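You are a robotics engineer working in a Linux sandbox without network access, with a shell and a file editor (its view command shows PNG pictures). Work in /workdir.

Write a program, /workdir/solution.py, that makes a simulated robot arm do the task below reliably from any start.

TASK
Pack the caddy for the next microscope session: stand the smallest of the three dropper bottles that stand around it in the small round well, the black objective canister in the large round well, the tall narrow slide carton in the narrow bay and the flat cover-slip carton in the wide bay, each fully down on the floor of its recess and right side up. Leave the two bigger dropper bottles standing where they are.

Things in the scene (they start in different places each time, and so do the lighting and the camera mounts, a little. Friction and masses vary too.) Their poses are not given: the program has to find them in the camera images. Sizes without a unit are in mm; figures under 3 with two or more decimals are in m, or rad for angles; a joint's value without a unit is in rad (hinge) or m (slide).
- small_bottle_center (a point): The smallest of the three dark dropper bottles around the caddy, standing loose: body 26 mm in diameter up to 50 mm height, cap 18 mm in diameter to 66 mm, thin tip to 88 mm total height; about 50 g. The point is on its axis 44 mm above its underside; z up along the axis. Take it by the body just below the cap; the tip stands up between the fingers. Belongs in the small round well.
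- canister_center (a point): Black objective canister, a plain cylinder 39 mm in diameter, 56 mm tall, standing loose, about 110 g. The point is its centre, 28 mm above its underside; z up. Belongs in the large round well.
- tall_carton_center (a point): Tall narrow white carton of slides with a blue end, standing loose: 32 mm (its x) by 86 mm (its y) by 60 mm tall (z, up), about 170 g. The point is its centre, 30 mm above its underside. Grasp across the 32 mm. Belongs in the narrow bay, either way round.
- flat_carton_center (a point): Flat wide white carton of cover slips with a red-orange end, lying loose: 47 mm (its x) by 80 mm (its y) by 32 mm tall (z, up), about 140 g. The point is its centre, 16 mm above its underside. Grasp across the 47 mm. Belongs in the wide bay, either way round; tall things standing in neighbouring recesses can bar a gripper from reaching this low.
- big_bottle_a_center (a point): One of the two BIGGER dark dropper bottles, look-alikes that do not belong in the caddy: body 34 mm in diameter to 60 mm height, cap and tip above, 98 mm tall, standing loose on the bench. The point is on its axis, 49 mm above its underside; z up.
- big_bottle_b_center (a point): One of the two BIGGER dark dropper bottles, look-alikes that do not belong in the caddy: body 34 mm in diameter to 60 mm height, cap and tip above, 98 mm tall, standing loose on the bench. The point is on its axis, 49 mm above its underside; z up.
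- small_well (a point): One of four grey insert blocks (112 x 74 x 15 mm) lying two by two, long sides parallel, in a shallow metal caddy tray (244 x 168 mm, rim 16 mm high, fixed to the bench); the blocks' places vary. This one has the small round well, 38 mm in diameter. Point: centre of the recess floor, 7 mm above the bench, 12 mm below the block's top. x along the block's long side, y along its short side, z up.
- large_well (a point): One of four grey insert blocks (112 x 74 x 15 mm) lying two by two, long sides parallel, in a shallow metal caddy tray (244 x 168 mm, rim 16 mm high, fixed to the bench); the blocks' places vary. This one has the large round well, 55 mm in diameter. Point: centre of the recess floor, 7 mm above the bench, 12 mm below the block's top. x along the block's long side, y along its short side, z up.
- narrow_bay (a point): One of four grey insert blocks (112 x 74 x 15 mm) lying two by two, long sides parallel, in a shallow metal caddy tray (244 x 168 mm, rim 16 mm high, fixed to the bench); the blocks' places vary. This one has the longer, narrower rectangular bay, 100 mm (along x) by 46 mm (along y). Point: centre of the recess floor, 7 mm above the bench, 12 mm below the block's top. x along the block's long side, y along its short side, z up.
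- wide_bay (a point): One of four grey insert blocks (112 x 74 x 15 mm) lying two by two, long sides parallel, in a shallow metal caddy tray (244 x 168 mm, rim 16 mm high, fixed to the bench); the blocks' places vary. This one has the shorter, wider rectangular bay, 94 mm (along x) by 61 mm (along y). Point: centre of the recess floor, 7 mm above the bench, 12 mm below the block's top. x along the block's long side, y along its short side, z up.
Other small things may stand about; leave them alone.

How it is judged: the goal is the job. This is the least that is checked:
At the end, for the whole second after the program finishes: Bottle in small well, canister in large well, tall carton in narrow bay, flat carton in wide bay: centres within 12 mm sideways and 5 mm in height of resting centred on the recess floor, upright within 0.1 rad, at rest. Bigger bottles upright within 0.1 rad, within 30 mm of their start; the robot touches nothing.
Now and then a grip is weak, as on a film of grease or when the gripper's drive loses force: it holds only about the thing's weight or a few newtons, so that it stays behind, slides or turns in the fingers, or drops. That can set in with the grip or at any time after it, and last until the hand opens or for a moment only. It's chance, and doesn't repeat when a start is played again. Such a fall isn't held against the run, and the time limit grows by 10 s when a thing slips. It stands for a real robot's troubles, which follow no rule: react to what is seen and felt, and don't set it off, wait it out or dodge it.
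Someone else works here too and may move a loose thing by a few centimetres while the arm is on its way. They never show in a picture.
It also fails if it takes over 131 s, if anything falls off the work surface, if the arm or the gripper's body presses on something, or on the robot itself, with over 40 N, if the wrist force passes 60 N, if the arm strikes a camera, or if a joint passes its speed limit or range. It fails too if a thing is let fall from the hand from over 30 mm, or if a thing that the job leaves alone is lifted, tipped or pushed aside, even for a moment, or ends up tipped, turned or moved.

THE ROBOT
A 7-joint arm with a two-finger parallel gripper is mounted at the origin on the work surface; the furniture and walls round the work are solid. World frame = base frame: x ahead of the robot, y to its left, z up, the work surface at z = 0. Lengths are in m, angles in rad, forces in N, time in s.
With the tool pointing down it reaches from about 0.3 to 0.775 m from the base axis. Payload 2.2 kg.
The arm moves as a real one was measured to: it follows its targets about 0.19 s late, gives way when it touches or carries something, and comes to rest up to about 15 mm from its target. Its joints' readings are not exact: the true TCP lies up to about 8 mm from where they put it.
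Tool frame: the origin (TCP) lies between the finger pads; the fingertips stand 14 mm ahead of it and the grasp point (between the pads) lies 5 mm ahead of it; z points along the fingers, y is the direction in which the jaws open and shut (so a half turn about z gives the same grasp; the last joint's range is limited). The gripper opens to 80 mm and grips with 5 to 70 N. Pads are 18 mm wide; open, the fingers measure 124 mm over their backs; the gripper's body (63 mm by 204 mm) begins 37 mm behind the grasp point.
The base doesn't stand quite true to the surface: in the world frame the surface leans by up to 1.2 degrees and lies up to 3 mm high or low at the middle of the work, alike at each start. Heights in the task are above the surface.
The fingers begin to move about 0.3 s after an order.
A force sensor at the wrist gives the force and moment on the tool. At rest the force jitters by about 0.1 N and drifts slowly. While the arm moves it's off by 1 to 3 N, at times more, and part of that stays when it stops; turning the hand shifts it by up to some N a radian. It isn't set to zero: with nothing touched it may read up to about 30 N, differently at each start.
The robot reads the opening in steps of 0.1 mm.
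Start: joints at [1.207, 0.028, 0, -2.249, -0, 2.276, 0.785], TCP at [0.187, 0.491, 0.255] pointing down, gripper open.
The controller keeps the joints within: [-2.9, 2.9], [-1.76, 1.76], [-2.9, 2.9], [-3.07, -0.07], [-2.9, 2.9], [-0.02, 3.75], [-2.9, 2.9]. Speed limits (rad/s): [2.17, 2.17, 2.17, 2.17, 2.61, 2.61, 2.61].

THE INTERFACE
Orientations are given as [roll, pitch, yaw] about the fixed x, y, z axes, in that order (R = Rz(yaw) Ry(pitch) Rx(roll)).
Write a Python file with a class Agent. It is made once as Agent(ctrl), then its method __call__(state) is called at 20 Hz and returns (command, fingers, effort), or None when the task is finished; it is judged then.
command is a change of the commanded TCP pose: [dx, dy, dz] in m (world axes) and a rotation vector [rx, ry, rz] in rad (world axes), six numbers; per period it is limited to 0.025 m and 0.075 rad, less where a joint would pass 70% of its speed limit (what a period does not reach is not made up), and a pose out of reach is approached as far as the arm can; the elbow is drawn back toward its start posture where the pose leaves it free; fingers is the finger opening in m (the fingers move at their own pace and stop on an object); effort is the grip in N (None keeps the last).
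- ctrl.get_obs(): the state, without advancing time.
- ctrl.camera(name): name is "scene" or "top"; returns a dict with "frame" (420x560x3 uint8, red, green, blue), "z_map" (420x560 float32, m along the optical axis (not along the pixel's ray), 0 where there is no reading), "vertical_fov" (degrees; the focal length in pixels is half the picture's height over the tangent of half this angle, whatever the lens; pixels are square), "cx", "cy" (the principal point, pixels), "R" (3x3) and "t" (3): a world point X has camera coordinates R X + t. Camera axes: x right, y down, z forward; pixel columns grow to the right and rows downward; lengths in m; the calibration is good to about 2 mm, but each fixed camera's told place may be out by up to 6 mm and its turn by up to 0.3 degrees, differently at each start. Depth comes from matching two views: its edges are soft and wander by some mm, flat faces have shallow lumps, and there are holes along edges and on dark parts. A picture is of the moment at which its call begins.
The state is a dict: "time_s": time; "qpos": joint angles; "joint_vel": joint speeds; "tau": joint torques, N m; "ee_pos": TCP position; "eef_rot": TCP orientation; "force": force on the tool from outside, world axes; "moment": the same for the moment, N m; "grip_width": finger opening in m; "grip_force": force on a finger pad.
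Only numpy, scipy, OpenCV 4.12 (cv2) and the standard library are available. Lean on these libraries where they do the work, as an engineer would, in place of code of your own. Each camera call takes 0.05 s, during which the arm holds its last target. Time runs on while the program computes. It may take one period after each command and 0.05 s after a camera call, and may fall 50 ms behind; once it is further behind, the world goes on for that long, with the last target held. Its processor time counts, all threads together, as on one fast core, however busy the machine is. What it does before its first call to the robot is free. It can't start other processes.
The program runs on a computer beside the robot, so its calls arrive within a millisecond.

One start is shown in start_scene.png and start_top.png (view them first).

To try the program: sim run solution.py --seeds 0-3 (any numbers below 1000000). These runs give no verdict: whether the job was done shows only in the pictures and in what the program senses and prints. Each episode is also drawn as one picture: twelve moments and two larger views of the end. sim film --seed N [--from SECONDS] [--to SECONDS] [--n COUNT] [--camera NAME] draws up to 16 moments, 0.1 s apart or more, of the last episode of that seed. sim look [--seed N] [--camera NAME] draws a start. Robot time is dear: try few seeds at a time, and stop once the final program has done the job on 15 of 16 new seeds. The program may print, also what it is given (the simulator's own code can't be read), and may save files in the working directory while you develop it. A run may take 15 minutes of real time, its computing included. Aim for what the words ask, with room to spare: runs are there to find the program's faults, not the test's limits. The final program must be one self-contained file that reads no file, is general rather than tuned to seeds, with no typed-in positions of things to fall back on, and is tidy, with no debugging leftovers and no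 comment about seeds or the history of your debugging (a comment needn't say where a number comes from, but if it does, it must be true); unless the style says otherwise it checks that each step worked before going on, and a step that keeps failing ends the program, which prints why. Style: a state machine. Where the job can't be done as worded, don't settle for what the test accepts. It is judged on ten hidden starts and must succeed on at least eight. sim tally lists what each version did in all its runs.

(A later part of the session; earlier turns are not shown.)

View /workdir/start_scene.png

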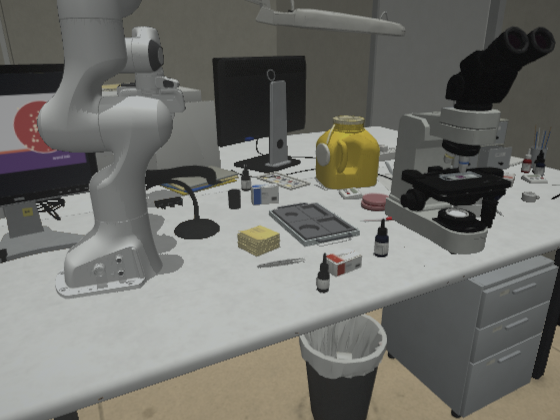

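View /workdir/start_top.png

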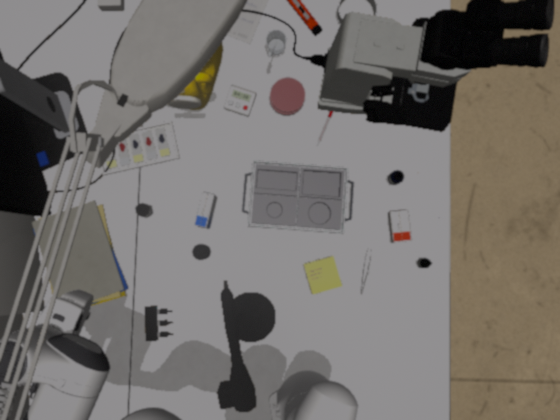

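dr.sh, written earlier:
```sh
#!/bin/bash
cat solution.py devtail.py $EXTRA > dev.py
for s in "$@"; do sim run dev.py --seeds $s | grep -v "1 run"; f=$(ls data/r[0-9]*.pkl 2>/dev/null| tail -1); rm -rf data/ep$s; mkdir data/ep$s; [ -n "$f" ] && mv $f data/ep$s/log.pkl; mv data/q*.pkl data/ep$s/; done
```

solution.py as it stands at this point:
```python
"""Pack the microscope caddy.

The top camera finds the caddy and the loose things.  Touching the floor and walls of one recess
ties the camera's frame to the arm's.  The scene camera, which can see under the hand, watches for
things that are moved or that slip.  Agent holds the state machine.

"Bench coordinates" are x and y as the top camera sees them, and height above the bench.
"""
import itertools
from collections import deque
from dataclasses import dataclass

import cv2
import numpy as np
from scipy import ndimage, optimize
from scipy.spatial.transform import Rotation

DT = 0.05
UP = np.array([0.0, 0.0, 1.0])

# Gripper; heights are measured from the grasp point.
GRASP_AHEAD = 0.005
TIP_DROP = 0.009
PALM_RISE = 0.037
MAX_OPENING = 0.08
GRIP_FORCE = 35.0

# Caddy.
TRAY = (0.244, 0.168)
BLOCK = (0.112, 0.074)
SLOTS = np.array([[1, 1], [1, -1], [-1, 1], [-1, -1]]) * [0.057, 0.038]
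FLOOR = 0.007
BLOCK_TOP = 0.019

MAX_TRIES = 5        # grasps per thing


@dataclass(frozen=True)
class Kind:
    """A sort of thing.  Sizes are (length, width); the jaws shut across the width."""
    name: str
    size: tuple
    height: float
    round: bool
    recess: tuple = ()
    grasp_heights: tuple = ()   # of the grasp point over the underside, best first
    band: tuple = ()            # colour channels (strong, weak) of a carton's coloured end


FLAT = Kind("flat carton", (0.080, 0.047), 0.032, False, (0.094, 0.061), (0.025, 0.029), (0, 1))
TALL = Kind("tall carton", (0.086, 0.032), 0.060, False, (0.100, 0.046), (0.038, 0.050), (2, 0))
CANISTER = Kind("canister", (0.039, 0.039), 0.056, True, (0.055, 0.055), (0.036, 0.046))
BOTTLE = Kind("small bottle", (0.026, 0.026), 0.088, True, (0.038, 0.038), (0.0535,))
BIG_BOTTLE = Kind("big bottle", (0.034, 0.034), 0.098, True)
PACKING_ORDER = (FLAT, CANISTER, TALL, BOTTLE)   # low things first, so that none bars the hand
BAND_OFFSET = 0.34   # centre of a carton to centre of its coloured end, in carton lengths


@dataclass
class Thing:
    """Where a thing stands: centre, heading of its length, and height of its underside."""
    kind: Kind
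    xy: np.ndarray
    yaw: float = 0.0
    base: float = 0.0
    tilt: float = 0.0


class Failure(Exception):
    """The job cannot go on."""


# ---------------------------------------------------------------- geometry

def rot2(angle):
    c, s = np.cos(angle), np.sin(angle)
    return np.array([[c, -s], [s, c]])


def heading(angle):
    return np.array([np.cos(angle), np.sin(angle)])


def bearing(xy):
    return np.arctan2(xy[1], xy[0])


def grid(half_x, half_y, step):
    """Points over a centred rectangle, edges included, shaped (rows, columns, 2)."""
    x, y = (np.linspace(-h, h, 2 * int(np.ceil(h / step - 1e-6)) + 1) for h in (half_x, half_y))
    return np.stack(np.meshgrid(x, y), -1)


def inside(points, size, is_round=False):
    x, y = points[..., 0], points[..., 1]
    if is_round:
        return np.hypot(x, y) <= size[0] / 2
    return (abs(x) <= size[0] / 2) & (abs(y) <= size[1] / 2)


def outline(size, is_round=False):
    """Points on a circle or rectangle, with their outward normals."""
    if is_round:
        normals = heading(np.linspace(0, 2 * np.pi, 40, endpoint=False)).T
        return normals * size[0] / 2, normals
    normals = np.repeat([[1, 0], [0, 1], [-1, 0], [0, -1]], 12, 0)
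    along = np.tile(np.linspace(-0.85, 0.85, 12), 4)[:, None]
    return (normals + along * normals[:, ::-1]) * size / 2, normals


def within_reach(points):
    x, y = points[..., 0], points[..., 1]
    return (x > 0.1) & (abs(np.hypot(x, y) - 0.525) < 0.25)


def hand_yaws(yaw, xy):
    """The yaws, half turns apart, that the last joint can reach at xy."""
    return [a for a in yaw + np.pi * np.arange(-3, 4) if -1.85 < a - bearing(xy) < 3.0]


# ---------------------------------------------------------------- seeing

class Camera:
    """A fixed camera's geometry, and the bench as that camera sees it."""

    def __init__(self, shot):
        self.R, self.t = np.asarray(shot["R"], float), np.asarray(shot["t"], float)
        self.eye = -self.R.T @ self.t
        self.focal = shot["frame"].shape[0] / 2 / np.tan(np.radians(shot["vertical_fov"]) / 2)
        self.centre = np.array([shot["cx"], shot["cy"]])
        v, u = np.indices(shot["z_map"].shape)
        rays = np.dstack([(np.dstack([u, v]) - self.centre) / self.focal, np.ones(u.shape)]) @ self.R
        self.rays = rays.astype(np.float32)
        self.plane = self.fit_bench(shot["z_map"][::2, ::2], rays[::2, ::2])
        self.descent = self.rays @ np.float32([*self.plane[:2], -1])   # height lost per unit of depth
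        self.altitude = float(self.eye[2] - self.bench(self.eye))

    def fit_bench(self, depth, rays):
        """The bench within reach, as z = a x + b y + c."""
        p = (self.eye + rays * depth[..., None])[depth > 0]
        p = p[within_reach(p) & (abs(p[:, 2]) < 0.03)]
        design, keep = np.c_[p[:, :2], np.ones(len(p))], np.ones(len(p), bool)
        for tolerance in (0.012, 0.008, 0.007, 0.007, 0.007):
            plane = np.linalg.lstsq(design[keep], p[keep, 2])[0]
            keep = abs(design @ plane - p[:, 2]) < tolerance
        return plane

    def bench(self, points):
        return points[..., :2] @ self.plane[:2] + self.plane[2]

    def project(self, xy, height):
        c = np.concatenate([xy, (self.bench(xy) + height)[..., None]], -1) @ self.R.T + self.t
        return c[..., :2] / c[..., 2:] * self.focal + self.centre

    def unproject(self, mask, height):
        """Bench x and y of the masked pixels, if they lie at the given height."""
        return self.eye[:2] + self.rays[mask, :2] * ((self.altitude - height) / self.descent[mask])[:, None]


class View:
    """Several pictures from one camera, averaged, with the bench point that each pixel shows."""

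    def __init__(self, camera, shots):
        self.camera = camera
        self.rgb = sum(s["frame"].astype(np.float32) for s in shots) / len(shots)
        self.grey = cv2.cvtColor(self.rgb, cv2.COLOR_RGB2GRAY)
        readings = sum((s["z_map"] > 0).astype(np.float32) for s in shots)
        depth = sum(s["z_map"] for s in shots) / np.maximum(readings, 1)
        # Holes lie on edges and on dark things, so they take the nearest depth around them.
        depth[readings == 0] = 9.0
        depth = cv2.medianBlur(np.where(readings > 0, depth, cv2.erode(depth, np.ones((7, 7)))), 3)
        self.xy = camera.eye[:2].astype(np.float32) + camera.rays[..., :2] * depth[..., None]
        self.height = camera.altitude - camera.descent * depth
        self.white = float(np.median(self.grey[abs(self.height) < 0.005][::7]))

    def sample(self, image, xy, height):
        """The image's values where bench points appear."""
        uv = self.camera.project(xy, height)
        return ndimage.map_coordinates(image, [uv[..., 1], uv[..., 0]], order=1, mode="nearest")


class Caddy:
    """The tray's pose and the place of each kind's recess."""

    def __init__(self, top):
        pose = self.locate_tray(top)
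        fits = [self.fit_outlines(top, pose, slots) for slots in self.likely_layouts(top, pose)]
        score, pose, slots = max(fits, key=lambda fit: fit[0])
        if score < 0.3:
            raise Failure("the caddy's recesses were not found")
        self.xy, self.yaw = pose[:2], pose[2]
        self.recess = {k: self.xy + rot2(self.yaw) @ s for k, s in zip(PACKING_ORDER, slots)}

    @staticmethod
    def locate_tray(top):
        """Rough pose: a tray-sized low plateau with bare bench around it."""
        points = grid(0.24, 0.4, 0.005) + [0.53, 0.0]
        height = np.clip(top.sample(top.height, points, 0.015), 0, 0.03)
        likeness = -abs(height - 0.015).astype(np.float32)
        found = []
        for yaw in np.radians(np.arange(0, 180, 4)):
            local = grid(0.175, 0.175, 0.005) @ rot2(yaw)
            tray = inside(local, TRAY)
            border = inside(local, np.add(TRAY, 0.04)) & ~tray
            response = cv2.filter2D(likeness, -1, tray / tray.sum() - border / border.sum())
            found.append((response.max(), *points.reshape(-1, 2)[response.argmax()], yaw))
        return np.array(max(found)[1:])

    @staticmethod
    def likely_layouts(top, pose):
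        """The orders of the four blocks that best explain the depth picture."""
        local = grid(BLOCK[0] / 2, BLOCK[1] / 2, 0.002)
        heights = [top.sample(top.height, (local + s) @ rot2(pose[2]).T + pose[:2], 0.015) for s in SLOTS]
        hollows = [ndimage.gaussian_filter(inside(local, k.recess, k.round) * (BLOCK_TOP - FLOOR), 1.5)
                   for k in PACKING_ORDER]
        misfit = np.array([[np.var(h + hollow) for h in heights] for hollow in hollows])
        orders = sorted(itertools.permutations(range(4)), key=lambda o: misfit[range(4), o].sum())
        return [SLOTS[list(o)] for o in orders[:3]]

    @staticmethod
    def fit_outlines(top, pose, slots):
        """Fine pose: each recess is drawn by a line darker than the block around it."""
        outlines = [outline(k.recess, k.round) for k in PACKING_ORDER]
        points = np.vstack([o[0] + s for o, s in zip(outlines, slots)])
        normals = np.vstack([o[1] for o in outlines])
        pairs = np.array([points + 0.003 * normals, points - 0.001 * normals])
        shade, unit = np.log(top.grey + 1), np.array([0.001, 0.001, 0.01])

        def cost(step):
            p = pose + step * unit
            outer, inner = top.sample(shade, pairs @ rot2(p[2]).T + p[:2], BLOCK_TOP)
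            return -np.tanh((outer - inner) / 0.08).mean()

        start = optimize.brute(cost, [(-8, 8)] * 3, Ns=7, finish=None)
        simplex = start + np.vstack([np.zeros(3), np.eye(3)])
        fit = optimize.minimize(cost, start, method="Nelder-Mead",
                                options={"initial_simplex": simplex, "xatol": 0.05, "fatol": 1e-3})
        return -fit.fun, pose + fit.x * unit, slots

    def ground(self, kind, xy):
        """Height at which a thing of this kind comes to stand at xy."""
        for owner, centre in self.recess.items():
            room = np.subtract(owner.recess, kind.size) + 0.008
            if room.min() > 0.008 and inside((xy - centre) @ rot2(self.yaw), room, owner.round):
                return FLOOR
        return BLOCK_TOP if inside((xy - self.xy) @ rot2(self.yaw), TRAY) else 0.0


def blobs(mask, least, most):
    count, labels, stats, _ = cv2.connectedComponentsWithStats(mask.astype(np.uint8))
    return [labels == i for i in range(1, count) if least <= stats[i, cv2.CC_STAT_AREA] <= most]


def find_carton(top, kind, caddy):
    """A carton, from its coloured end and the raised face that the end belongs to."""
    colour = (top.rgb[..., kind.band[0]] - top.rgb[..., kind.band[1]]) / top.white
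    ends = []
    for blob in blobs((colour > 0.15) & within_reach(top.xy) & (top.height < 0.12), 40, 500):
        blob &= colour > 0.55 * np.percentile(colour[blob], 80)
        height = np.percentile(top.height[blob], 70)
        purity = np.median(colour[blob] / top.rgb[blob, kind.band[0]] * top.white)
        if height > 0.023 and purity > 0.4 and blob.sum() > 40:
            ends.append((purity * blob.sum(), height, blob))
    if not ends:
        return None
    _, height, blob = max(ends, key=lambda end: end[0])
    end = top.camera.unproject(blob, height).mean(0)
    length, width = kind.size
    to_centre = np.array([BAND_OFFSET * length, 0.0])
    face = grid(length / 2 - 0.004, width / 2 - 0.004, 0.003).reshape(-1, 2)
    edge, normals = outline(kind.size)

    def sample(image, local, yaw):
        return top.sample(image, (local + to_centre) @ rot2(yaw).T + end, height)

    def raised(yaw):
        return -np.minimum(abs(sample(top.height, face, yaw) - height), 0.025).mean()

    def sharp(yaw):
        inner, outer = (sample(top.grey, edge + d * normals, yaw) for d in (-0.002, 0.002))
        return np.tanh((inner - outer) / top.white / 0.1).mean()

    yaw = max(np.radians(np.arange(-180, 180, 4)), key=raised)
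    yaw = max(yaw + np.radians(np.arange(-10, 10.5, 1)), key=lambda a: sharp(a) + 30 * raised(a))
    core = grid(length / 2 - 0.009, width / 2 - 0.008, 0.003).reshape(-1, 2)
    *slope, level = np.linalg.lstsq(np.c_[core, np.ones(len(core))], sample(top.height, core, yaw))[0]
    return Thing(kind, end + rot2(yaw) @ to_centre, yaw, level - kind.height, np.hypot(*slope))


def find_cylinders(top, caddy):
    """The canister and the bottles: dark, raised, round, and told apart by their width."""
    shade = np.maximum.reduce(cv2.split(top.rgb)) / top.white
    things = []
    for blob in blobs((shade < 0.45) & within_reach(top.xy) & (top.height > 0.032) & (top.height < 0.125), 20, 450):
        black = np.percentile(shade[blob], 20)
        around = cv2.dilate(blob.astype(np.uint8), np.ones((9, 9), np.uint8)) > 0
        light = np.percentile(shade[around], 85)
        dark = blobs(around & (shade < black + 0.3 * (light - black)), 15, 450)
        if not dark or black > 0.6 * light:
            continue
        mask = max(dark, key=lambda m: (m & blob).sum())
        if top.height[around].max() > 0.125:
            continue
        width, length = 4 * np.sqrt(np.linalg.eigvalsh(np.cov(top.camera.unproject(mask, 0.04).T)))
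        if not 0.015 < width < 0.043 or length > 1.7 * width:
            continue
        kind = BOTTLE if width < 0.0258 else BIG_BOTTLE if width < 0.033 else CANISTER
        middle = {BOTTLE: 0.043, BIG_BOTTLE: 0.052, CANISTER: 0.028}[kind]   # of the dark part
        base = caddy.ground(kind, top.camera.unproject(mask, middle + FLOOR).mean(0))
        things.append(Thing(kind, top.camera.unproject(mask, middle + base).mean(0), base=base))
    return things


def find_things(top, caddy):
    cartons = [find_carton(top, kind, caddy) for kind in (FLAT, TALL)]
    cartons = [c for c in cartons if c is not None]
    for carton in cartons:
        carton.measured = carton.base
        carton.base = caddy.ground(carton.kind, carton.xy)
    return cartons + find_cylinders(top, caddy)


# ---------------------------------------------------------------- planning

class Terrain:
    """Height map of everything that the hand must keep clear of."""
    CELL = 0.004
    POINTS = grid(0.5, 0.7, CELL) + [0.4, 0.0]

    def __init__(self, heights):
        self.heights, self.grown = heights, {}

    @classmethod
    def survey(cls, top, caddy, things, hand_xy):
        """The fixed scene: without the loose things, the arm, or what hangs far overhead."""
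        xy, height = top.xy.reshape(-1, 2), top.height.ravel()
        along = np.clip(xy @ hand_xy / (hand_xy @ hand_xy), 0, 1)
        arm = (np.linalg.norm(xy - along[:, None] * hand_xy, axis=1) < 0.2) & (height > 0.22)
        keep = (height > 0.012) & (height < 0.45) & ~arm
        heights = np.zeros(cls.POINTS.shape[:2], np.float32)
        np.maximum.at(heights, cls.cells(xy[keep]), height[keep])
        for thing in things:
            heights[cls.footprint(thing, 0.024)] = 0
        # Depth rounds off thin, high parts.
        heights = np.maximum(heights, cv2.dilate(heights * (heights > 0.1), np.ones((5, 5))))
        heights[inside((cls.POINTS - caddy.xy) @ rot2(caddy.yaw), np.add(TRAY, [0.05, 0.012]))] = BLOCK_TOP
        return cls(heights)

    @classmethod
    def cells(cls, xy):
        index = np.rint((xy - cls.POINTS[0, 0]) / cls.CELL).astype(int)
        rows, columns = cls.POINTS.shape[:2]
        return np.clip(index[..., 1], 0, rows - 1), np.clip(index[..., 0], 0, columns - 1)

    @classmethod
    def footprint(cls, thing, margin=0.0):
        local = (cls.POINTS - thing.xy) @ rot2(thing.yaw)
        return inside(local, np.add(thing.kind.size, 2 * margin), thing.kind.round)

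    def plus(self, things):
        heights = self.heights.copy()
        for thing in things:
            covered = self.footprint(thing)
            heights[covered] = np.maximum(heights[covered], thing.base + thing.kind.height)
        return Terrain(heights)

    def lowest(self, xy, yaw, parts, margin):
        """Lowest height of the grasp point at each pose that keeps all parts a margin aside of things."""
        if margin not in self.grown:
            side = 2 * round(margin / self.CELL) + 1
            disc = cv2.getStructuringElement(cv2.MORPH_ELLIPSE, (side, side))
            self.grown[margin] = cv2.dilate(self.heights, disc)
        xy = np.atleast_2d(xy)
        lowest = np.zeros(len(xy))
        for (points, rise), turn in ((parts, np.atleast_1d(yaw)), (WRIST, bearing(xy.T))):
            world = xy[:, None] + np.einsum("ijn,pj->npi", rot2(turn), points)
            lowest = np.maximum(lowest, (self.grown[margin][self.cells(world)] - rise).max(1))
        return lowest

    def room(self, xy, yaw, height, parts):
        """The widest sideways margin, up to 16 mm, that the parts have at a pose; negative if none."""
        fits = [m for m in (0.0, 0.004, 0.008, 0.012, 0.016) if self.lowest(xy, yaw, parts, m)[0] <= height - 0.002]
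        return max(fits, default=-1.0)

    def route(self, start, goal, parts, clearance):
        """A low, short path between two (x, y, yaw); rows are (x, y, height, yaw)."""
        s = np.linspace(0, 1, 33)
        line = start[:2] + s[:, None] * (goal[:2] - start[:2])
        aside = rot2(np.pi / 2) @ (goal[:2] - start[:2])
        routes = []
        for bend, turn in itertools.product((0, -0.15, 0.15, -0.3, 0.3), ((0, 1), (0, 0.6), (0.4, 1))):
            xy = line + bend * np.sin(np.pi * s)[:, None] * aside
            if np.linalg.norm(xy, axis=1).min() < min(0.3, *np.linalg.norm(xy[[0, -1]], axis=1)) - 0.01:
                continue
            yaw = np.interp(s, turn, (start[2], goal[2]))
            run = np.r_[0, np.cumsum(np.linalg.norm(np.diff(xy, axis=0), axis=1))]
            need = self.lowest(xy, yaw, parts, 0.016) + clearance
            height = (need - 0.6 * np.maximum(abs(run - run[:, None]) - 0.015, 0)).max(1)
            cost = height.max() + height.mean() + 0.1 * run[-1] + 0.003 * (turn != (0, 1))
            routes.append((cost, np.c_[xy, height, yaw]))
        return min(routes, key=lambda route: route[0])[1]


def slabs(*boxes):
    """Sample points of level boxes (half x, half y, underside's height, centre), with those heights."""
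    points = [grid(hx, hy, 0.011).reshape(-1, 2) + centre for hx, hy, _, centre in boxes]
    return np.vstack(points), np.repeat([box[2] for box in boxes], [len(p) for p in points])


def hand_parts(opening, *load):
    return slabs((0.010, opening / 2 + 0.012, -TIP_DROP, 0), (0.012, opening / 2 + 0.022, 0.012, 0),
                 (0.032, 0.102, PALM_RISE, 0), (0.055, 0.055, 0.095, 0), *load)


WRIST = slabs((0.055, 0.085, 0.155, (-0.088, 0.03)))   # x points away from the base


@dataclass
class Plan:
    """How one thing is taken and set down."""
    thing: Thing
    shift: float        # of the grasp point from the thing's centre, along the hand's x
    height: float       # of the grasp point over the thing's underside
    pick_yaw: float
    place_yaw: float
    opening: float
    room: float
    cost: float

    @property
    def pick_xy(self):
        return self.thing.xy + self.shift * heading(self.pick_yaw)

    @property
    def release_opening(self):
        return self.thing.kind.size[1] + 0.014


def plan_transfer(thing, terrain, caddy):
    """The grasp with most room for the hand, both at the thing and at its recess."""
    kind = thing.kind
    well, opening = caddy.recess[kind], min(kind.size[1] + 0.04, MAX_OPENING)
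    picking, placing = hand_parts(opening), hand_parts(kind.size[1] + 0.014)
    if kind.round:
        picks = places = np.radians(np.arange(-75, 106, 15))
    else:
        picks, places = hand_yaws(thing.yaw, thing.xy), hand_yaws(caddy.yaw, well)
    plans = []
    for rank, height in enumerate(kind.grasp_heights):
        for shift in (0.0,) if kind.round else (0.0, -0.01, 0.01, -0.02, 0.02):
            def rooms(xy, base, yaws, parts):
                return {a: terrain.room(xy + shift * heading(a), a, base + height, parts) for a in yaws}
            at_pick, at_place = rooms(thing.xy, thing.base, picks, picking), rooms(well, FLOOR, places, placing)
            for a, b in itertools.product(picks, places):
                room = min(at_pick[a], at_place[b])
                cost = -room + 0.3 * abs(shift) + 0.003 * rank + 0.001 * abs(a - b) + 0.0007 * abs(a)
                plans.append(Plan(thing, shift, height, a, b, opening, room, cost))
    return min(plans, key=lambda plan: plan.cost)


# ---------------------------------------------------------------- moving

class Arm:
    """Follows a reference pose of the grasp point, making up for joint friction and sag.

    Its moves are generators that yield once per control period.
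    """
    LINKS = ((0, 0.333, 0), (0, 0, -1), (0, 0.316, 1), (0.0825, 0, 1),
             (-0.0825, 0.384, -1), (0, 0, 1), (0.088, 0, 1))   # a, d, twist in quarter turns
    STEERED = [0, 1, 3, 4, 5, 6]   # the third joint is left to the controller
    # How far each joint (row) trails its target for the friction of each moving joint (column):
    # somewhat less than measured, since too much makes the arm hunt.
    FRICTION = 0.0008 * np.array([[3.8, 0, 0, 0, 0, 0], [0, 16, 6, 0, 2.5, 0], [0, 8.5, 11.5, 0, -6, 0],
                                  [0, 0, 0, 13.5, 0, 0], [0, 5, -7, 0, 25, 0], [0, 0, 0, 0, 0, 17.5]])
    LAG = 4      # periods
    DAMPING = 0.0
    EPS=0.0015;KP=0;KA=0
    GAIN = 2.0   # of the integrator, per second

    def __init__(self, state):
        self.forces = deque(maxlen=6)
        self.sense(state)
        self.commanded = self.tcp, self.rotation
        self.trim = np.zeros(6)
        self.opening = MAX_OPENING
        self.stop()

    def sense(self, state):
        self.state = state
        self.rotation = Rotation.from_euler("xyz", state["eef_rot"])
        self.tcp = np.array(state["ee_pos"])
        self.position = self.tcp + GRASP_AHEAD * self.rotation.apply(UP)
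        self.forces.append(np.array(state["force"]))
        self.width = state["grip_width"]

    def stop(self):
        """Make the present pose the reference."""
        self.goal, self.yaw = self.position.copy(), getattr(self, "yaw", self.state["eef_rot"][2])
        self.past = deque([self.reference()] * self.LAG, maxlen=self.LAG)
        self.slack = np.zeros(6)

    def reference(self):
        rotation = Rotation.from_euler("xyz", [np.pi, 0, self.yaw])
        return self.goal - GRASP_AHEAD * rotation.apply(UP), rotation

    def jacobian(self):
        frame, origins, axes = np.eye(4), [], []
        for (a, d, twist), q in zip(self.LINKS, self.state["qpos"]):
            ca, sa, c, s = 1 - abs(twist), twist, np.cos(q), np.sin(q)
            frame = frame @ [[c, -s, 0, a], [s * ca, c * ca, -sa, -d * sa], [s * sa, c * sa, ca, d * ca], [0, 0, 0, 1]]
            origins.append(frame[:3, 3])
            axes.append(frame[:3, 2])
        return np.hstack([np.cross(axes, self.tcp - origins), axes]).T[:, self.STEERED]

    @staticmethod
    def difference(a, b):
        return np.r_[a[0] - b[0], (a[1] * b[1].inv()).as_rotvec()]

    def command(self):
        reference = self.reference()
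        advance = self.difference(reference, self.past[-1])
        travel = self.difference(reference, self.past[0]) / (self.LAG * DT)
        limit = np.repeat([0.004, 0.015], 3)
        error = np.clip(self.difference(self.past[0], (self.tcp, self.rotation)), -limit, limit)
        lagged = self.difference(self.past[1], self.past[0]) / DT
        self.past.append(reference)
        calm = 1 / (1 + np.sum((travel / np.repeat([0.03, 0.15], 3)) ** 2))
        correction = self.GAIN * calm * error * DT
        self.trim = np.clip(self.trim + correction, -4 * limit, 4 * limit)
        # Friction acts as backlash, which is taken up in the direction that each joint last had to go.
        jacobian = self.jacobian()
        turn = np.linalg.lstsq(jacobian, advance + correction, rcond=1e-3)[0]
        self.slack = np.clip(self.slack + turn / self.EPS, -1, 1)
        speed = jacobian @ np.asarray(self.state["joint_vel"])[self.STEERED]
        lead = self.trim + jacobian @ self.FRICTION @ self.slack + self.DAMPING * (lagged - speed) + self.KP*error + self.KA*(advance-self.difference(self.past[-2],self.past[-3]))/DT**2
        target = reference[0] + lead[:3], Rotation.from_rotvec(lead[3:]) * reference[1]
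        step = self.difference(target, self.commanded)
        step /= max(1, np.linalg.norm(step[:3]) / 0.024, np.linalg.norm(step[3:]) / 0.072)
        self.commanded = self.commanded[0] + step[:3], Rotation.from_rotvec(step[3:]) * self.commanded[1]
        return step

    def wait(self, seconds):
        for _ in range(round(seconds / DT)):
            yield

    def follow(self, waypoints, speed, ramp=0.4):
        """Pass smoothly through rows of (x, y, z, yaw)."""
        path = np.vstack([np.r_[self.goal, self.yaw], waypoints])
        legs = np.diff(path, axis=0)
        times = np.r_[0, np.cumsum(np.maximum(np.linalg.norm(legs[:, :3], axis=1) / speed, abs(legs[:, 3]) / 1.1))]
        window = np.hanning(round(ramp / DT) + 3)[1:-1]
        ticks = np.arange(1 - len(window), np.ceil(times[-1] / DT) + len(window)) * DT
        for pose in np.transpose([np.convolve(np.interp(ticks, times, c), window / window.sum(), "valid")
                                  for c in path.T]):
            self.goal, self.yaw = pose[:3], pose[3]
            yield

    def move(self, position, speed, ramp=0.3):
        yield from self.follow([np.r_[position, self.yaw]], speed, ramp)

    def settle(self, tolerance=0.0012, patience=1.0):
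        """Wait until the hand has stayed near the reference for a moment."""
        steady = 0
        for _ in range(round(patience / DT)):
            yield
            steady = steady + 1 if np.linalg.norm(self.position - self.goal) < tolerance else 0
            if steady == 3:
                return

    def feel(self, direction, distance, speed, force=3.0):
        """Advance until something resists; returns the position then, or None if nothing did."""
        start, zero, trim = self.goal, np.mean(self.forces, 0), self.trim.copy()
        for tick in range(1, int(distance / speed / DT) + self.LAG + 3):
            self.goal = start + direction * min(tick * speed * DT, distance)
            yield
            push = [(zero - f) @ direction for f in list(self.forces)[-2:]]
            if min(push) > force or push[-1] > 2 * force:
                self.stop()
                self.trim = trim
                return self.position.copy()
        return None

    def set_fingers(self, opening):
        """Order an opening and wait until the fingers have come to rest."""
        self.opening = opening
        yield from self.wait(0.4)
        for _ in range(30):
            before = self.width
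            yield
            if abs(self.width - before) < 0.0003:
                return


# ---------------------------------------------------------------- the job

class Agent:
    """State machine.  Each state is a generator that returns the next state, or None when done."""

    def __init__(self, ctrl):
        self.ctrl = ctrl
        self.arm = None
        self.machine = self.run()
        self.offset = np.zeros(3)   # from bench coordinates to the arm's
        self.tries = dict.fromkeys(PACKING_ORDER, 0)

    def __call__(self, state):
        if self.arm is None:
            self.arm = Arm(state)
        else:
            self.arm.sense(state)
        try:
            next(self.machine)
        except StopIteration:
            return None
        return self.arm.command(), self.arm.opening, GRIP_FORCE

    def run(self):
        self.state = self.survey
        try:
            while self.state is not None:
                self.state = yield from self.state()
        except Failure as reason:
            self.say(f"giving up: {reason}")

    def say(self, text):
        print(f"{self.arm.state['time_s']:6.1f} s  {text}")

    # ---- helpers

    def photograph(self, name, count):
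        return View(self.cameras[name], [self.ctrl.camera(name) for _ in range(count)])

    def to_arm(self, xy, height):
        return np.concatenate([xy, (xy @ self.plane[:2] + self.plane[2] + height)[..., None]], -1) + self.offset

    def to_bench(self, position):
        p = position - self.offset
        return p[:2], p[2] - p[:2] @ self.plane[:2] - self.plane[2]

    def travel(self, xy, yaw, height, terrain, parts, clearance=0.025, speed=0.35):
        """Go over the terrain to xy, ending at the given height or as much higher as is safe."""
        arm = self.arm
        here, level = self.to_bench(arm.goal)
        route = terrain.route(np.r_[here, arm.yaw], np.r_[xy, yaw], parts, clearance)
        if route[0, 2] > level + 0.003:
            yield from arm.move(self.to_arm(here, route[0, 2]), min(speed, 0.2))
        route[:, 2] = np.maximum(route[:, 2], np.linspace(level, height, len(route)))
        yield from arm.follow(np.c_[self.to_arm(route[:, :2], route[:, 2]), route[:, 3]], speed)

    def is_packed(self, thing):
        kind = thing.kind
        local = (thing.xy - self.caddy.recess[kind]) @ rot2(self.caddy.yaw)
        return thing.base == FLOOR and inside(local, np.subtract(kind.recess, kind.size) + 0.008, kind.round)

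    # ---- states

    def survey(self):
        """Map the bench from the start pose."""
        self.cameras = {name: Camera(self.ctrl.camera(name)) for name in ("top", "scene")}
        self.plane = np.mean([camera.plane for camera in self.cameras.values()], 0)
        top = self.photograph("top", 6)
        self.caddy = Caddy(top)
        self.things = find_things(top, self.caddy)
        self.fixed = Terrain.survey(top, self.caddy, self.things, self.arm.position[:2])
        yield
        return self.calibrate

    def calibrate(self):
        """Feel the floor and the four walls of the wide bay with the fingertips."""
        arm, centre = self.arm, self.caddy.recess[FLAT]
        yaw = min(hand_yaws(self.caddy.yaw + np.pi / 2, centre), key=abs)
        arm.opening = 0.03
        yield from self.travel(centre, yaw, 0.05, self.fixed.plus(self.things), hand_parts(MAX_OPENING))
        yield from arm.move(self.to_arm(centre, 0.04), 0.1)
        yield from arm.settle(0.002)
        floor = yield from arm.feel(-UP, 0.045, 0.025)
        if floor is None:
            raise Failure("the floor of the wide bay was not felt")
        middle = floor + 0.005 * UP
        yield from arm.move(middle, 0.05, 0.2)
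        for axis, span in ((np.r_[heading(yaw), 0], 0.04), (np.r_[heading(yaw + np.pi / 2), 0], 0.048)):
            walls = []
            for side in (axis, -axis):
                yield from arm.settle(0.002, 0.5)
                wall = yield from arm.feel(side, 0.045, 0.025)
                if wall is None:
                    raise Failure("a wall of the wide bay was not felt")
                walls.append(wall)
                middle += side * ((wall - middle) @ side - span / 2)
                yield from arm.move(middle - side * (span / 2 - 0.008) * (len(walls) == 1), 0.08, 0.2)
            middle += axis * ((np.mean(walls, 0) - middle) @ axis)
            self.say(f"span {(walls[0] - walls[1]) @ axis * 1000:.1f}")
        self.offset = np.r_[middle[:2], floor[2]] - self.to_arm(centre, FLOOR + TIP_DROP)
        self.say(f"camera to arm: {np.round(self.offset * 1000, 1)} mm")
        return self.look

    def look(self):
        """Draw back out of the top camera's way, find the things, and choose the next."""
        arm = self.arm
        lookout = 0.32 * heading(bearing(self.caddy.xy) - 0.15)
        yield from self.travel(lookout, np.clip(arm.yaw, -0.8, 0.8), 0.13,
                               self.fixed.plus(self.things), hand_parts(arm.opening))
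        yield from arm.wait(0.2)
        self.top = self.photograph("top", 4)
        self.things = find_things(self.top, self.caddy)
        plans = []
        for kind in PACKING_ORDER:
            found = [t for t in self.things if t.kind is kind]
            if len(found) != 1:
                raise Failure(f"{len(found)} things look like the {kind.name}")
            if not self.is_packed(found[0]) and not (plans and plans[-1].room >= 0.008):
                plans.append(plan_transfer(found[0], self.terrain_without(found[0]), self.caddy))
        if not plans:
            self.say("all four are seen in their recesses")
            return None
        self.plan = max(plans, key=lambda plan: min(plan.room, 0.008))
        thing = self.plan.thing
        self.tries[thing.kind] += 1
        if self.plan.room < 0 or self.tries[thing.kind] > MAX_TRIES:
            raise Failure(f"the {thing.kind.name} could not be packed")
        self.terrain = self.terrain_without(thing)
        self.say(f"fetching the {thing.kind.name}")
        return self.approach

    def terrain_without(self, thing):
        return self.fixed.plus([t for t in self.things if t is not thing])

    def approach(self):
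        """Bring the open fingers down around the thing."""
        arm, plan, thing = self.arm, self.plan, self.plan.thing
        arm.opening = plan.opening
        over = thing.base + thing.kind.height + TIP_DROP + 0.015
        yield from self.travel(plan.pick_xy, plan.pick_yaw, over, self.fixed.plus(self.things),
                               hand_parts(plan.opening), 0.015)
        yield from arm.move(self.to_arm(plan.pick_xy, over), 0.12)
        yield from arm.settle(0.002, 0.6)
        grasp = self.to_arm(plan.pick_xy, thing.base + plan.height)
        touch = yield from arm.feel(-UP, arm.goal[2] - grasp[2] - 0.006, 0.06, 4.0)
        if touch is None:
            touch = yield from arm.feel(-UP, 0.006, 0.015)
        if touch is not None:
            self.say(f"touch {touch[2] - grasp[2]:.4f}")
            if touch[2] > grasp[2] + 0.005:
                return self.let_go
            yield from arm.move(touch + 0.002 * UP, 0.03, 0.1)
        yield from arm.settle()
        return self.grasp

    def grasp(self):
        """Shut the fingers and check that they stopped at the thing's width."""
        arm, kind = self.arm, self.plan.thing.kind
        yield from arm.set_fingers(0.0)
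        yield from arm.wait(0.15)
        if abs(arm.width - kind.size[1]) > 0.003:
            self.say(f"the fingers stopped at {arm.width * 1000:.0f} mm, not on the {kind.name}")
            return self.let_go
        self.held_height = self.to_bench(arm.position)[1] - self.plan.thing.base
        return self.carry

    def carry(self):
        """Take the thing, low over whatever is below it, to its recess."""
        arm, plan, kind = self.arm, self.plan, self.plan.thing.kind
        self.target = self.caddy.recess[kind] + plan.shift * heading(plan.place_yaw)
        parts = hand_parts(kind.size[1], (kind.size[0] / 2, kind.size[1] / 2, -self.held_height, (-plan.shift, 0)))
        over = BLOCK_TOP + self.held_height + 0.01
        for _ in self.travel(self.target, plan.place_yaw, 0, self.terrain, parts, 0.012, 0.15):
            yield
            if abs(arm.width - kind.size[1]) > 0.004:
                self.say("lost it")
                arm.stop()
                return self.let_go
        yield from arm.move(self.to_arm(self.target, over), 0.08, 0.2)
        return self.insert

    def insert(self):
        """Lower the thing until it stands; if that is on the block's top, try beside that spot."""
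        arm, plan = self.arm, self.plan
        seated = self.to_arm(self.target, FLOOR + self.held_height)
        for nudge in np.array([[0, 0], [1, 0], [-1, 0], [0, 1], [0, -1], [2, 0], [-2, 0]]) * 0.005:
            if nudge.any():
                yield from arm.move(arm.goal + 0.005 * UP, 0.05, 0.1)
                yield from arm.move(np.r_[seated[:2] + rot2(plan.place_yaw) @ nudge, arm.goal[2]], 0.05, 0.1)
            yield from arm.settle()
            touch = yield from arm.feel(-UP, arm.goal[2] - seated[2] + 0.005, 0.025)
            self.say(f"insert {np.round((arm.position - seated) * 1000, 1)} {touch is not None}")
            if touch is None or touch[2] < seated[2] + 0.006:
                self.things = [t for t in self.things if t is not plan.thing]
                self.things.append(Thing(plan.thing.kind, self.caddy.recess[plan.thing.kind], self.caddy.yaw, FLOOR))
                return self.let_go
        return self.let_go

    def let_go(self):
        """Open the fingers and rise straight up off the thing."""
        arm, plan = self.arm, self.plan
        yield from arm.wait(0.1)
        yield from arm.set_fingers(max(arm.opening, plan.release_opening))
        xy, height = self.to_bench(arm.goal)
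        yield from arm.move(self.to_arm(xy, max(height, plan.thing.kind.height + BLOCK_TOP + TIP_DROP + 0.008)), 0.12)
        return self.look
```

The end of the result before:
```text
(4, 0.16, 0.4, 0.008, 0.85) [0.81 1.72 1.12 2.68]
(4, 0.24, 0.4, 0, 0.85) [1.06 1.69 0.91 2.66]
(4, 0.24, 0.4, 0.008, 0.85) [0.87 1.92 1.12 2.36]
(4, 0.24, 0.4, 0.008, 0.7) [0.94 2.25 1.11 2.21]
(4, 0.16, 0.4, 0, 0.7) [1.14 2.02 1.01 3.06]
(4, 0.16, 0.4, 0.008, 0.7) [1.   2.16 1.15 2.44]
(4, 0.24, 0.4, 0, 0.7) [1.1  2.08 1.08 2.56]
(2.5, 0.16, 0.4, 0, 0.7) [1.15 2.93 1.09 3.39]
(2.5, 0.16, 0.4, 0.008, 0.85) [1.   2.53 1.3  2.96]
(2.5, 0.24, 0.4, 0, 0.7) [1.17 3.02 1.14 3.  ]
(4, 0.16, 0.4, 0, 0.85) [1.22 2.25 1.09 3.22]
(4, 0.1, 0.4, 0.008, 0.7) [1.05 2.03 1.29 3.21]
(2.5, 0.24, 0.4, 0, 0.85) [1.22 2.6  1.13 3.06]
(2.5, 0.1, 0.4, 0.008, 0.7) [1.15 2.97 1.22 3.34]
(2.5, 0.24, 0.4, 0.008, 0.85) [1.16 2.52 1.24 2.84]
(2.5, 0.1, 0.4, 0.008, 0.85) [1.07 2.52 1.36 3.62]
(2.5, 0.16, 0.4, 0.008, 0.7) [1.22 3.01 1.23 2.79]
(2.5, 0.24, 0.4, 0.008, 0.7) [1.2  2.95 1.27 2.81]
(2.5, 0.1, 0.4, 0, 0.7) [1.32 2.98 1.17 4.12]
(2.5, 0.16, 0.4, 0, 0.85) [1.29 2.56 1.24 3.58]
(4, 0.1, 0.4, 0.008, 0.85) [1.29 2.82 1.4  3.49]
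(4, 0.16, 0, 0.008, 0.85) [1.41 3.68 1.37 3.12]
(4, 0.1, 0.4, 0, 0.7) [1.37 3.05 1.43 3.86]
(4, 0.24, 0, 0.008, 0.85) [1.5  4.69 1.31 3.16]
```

```bash
cd /workdir; python3 - <<'E'
s=open('/workdir/solution.py').read()
s=s.replace(" + self.KP*error + self.KA*(advance-self.difference(self.past[-2],self.past[-3]))/DT**2"," + self.STIFFENING * error")
s=s.replace("    DAMPING = 0.0\n    EPS=0.0015;KP=0;KA=0\n    GAIN = 2.0   # of the integrator, per second\n","    GAIN, STIFFENING, DAMPING = 3.2, 0.35, 0.14   # integral, proportional and velocity feedback\n").replace("self.EPS","0.0025").replace("0.0008 * np","0.00075 * np")
s=s.replace("speed, ramp=0.4):","speed, ramp=0.55):").replace("speed, ramp=0.3):","speed, ramp=0.4):")
open('/workdir/solution.py','w').write(s)
E
EXTRA=x2.py ./dr.sh 3
```

```text
seed 3: ran (39.45 s)
  peaks (forces smoothed over 0.04 s; joint_speed as a share of its limit): {'wrist_N': 1.84, 'joint_speed': 0.58}
  printed:
    go [15.1 17.6  6.5] [-1.1  6.  -0.1] [ 0.7  1.  -0.6] [ 1.5 -1.7 -0.1] [ 1.5 -1.7  0. ] [-1.  0. -6.]
    dn [2.8 3.3 3.8] [-0.4 -1.3 -0.6] [ 0.2 -1.  -0.2] [ 0.2  1.7 -0.2] [ 0.3  0.1 -0.2] [-1. -0. -2.]
    nud [1.1 1.8 0.8] [0.2 0.1 0.1] [ 0.2 -1.2 -0.1] [ 0.2 -0.9 -0.1] [ 0.1  1.  -0.1] [-1.  0.  0.]
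    sl [1.  1.3 1.4] [ 0.2 -0.3 -0.3] [ 0.2 -0.  -0.3] [ 0.2  0.1 -0.3] [ 0.2  0.1 -0.3] [ 0.  0. -1.]
    up [5.  0.7 6.1] [ 0.7 -0.2  0.9] [-0.2 -0.2  0.3] [-0.9  0.6 -0.2] [-0.8 -0.4 -0.2] [-0. -2.  2.]
    go [13.   7.9  3.1] [ 2.6  1.9 -1.2] [ 1.8  2.4 -0.5] [0.6 1.1 0.1] [-0.2 -0.   0.1] [2. 1. 2.]
    dn [1.7 1.4 6.4] [-0.3 -0.8  0. ] [ 0.1 -0.8 -0.4] [ 0.1 -0.7 -0.5] [ 0.2 -0.5 -0.5] [-2. -0.  1.]
    nud [1.8 0.6 1. ] [ 0.3 -0.6  0.3] [ 0.4 -0.2 -0. ] [ 0.2 -0.2 -0.1] [ 0.1 -0.  -0.2] [-0.  0.  1.]
    sl [0.7 0.8 2.3] [-0.2 -0.4 -0.5] [-0.1 -0.2 -0.5] [-0.  -0.2 -0.5] [ 0.1 -0.1 -0.5] [-0.  0.  0.]
    up [2.2 2.5 8.9] [-0.2  0.1  0.3] [0.2 0.7 0.5] [-0.3  0.   0.5] [-0.3  0.   0.5] [0. 0. 0.]
    go [ 8.1 10.9  4. ] [-1.  -3.8 -0.3] [-0.1 -0.5 -0.5] [ 0.2  1.  -0.4] [ 0.1  1.4 -0.5] [ 3. -1.  4.]
    dn [1.5 3.8 5.4] [-0.2  1.6 -0.7] [ 0.1  1.  -0.5] [ 0.1  1.  -0.5] [ 0.2 -0.1 -0.6] [ 2. -0. -4.]
    nud [1.  0.8 1. ] [ 0.2  0.1 -0. ] [ 0.3  0.2 -0.1] [ 0.1 -0.  -0.2] [ 0.1  0.  -0.2] [ 0. -0. -0.]
    sl [0.9 1.  2.1] [ 0.1  0.5 -0.4] [ 0.2  0.3 -0.4] [ 0.3 -0.7 -0.4] [ 0.2 -0.3 -0.4] [ 1. -0.  0.]
    up [3.9 1.1 8.4] [0.1 0.8 0.5] [-0.4  0.7  0.3] [-0.3 -0.1  0.3] [-0.2 -0.5  0.3] [-0.  1.  0.]
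seed 3 drawn, picture: /workdir/pics/film_24_3.png
mv: cannot stat 'data/q*.pkl': No such file or directory
```

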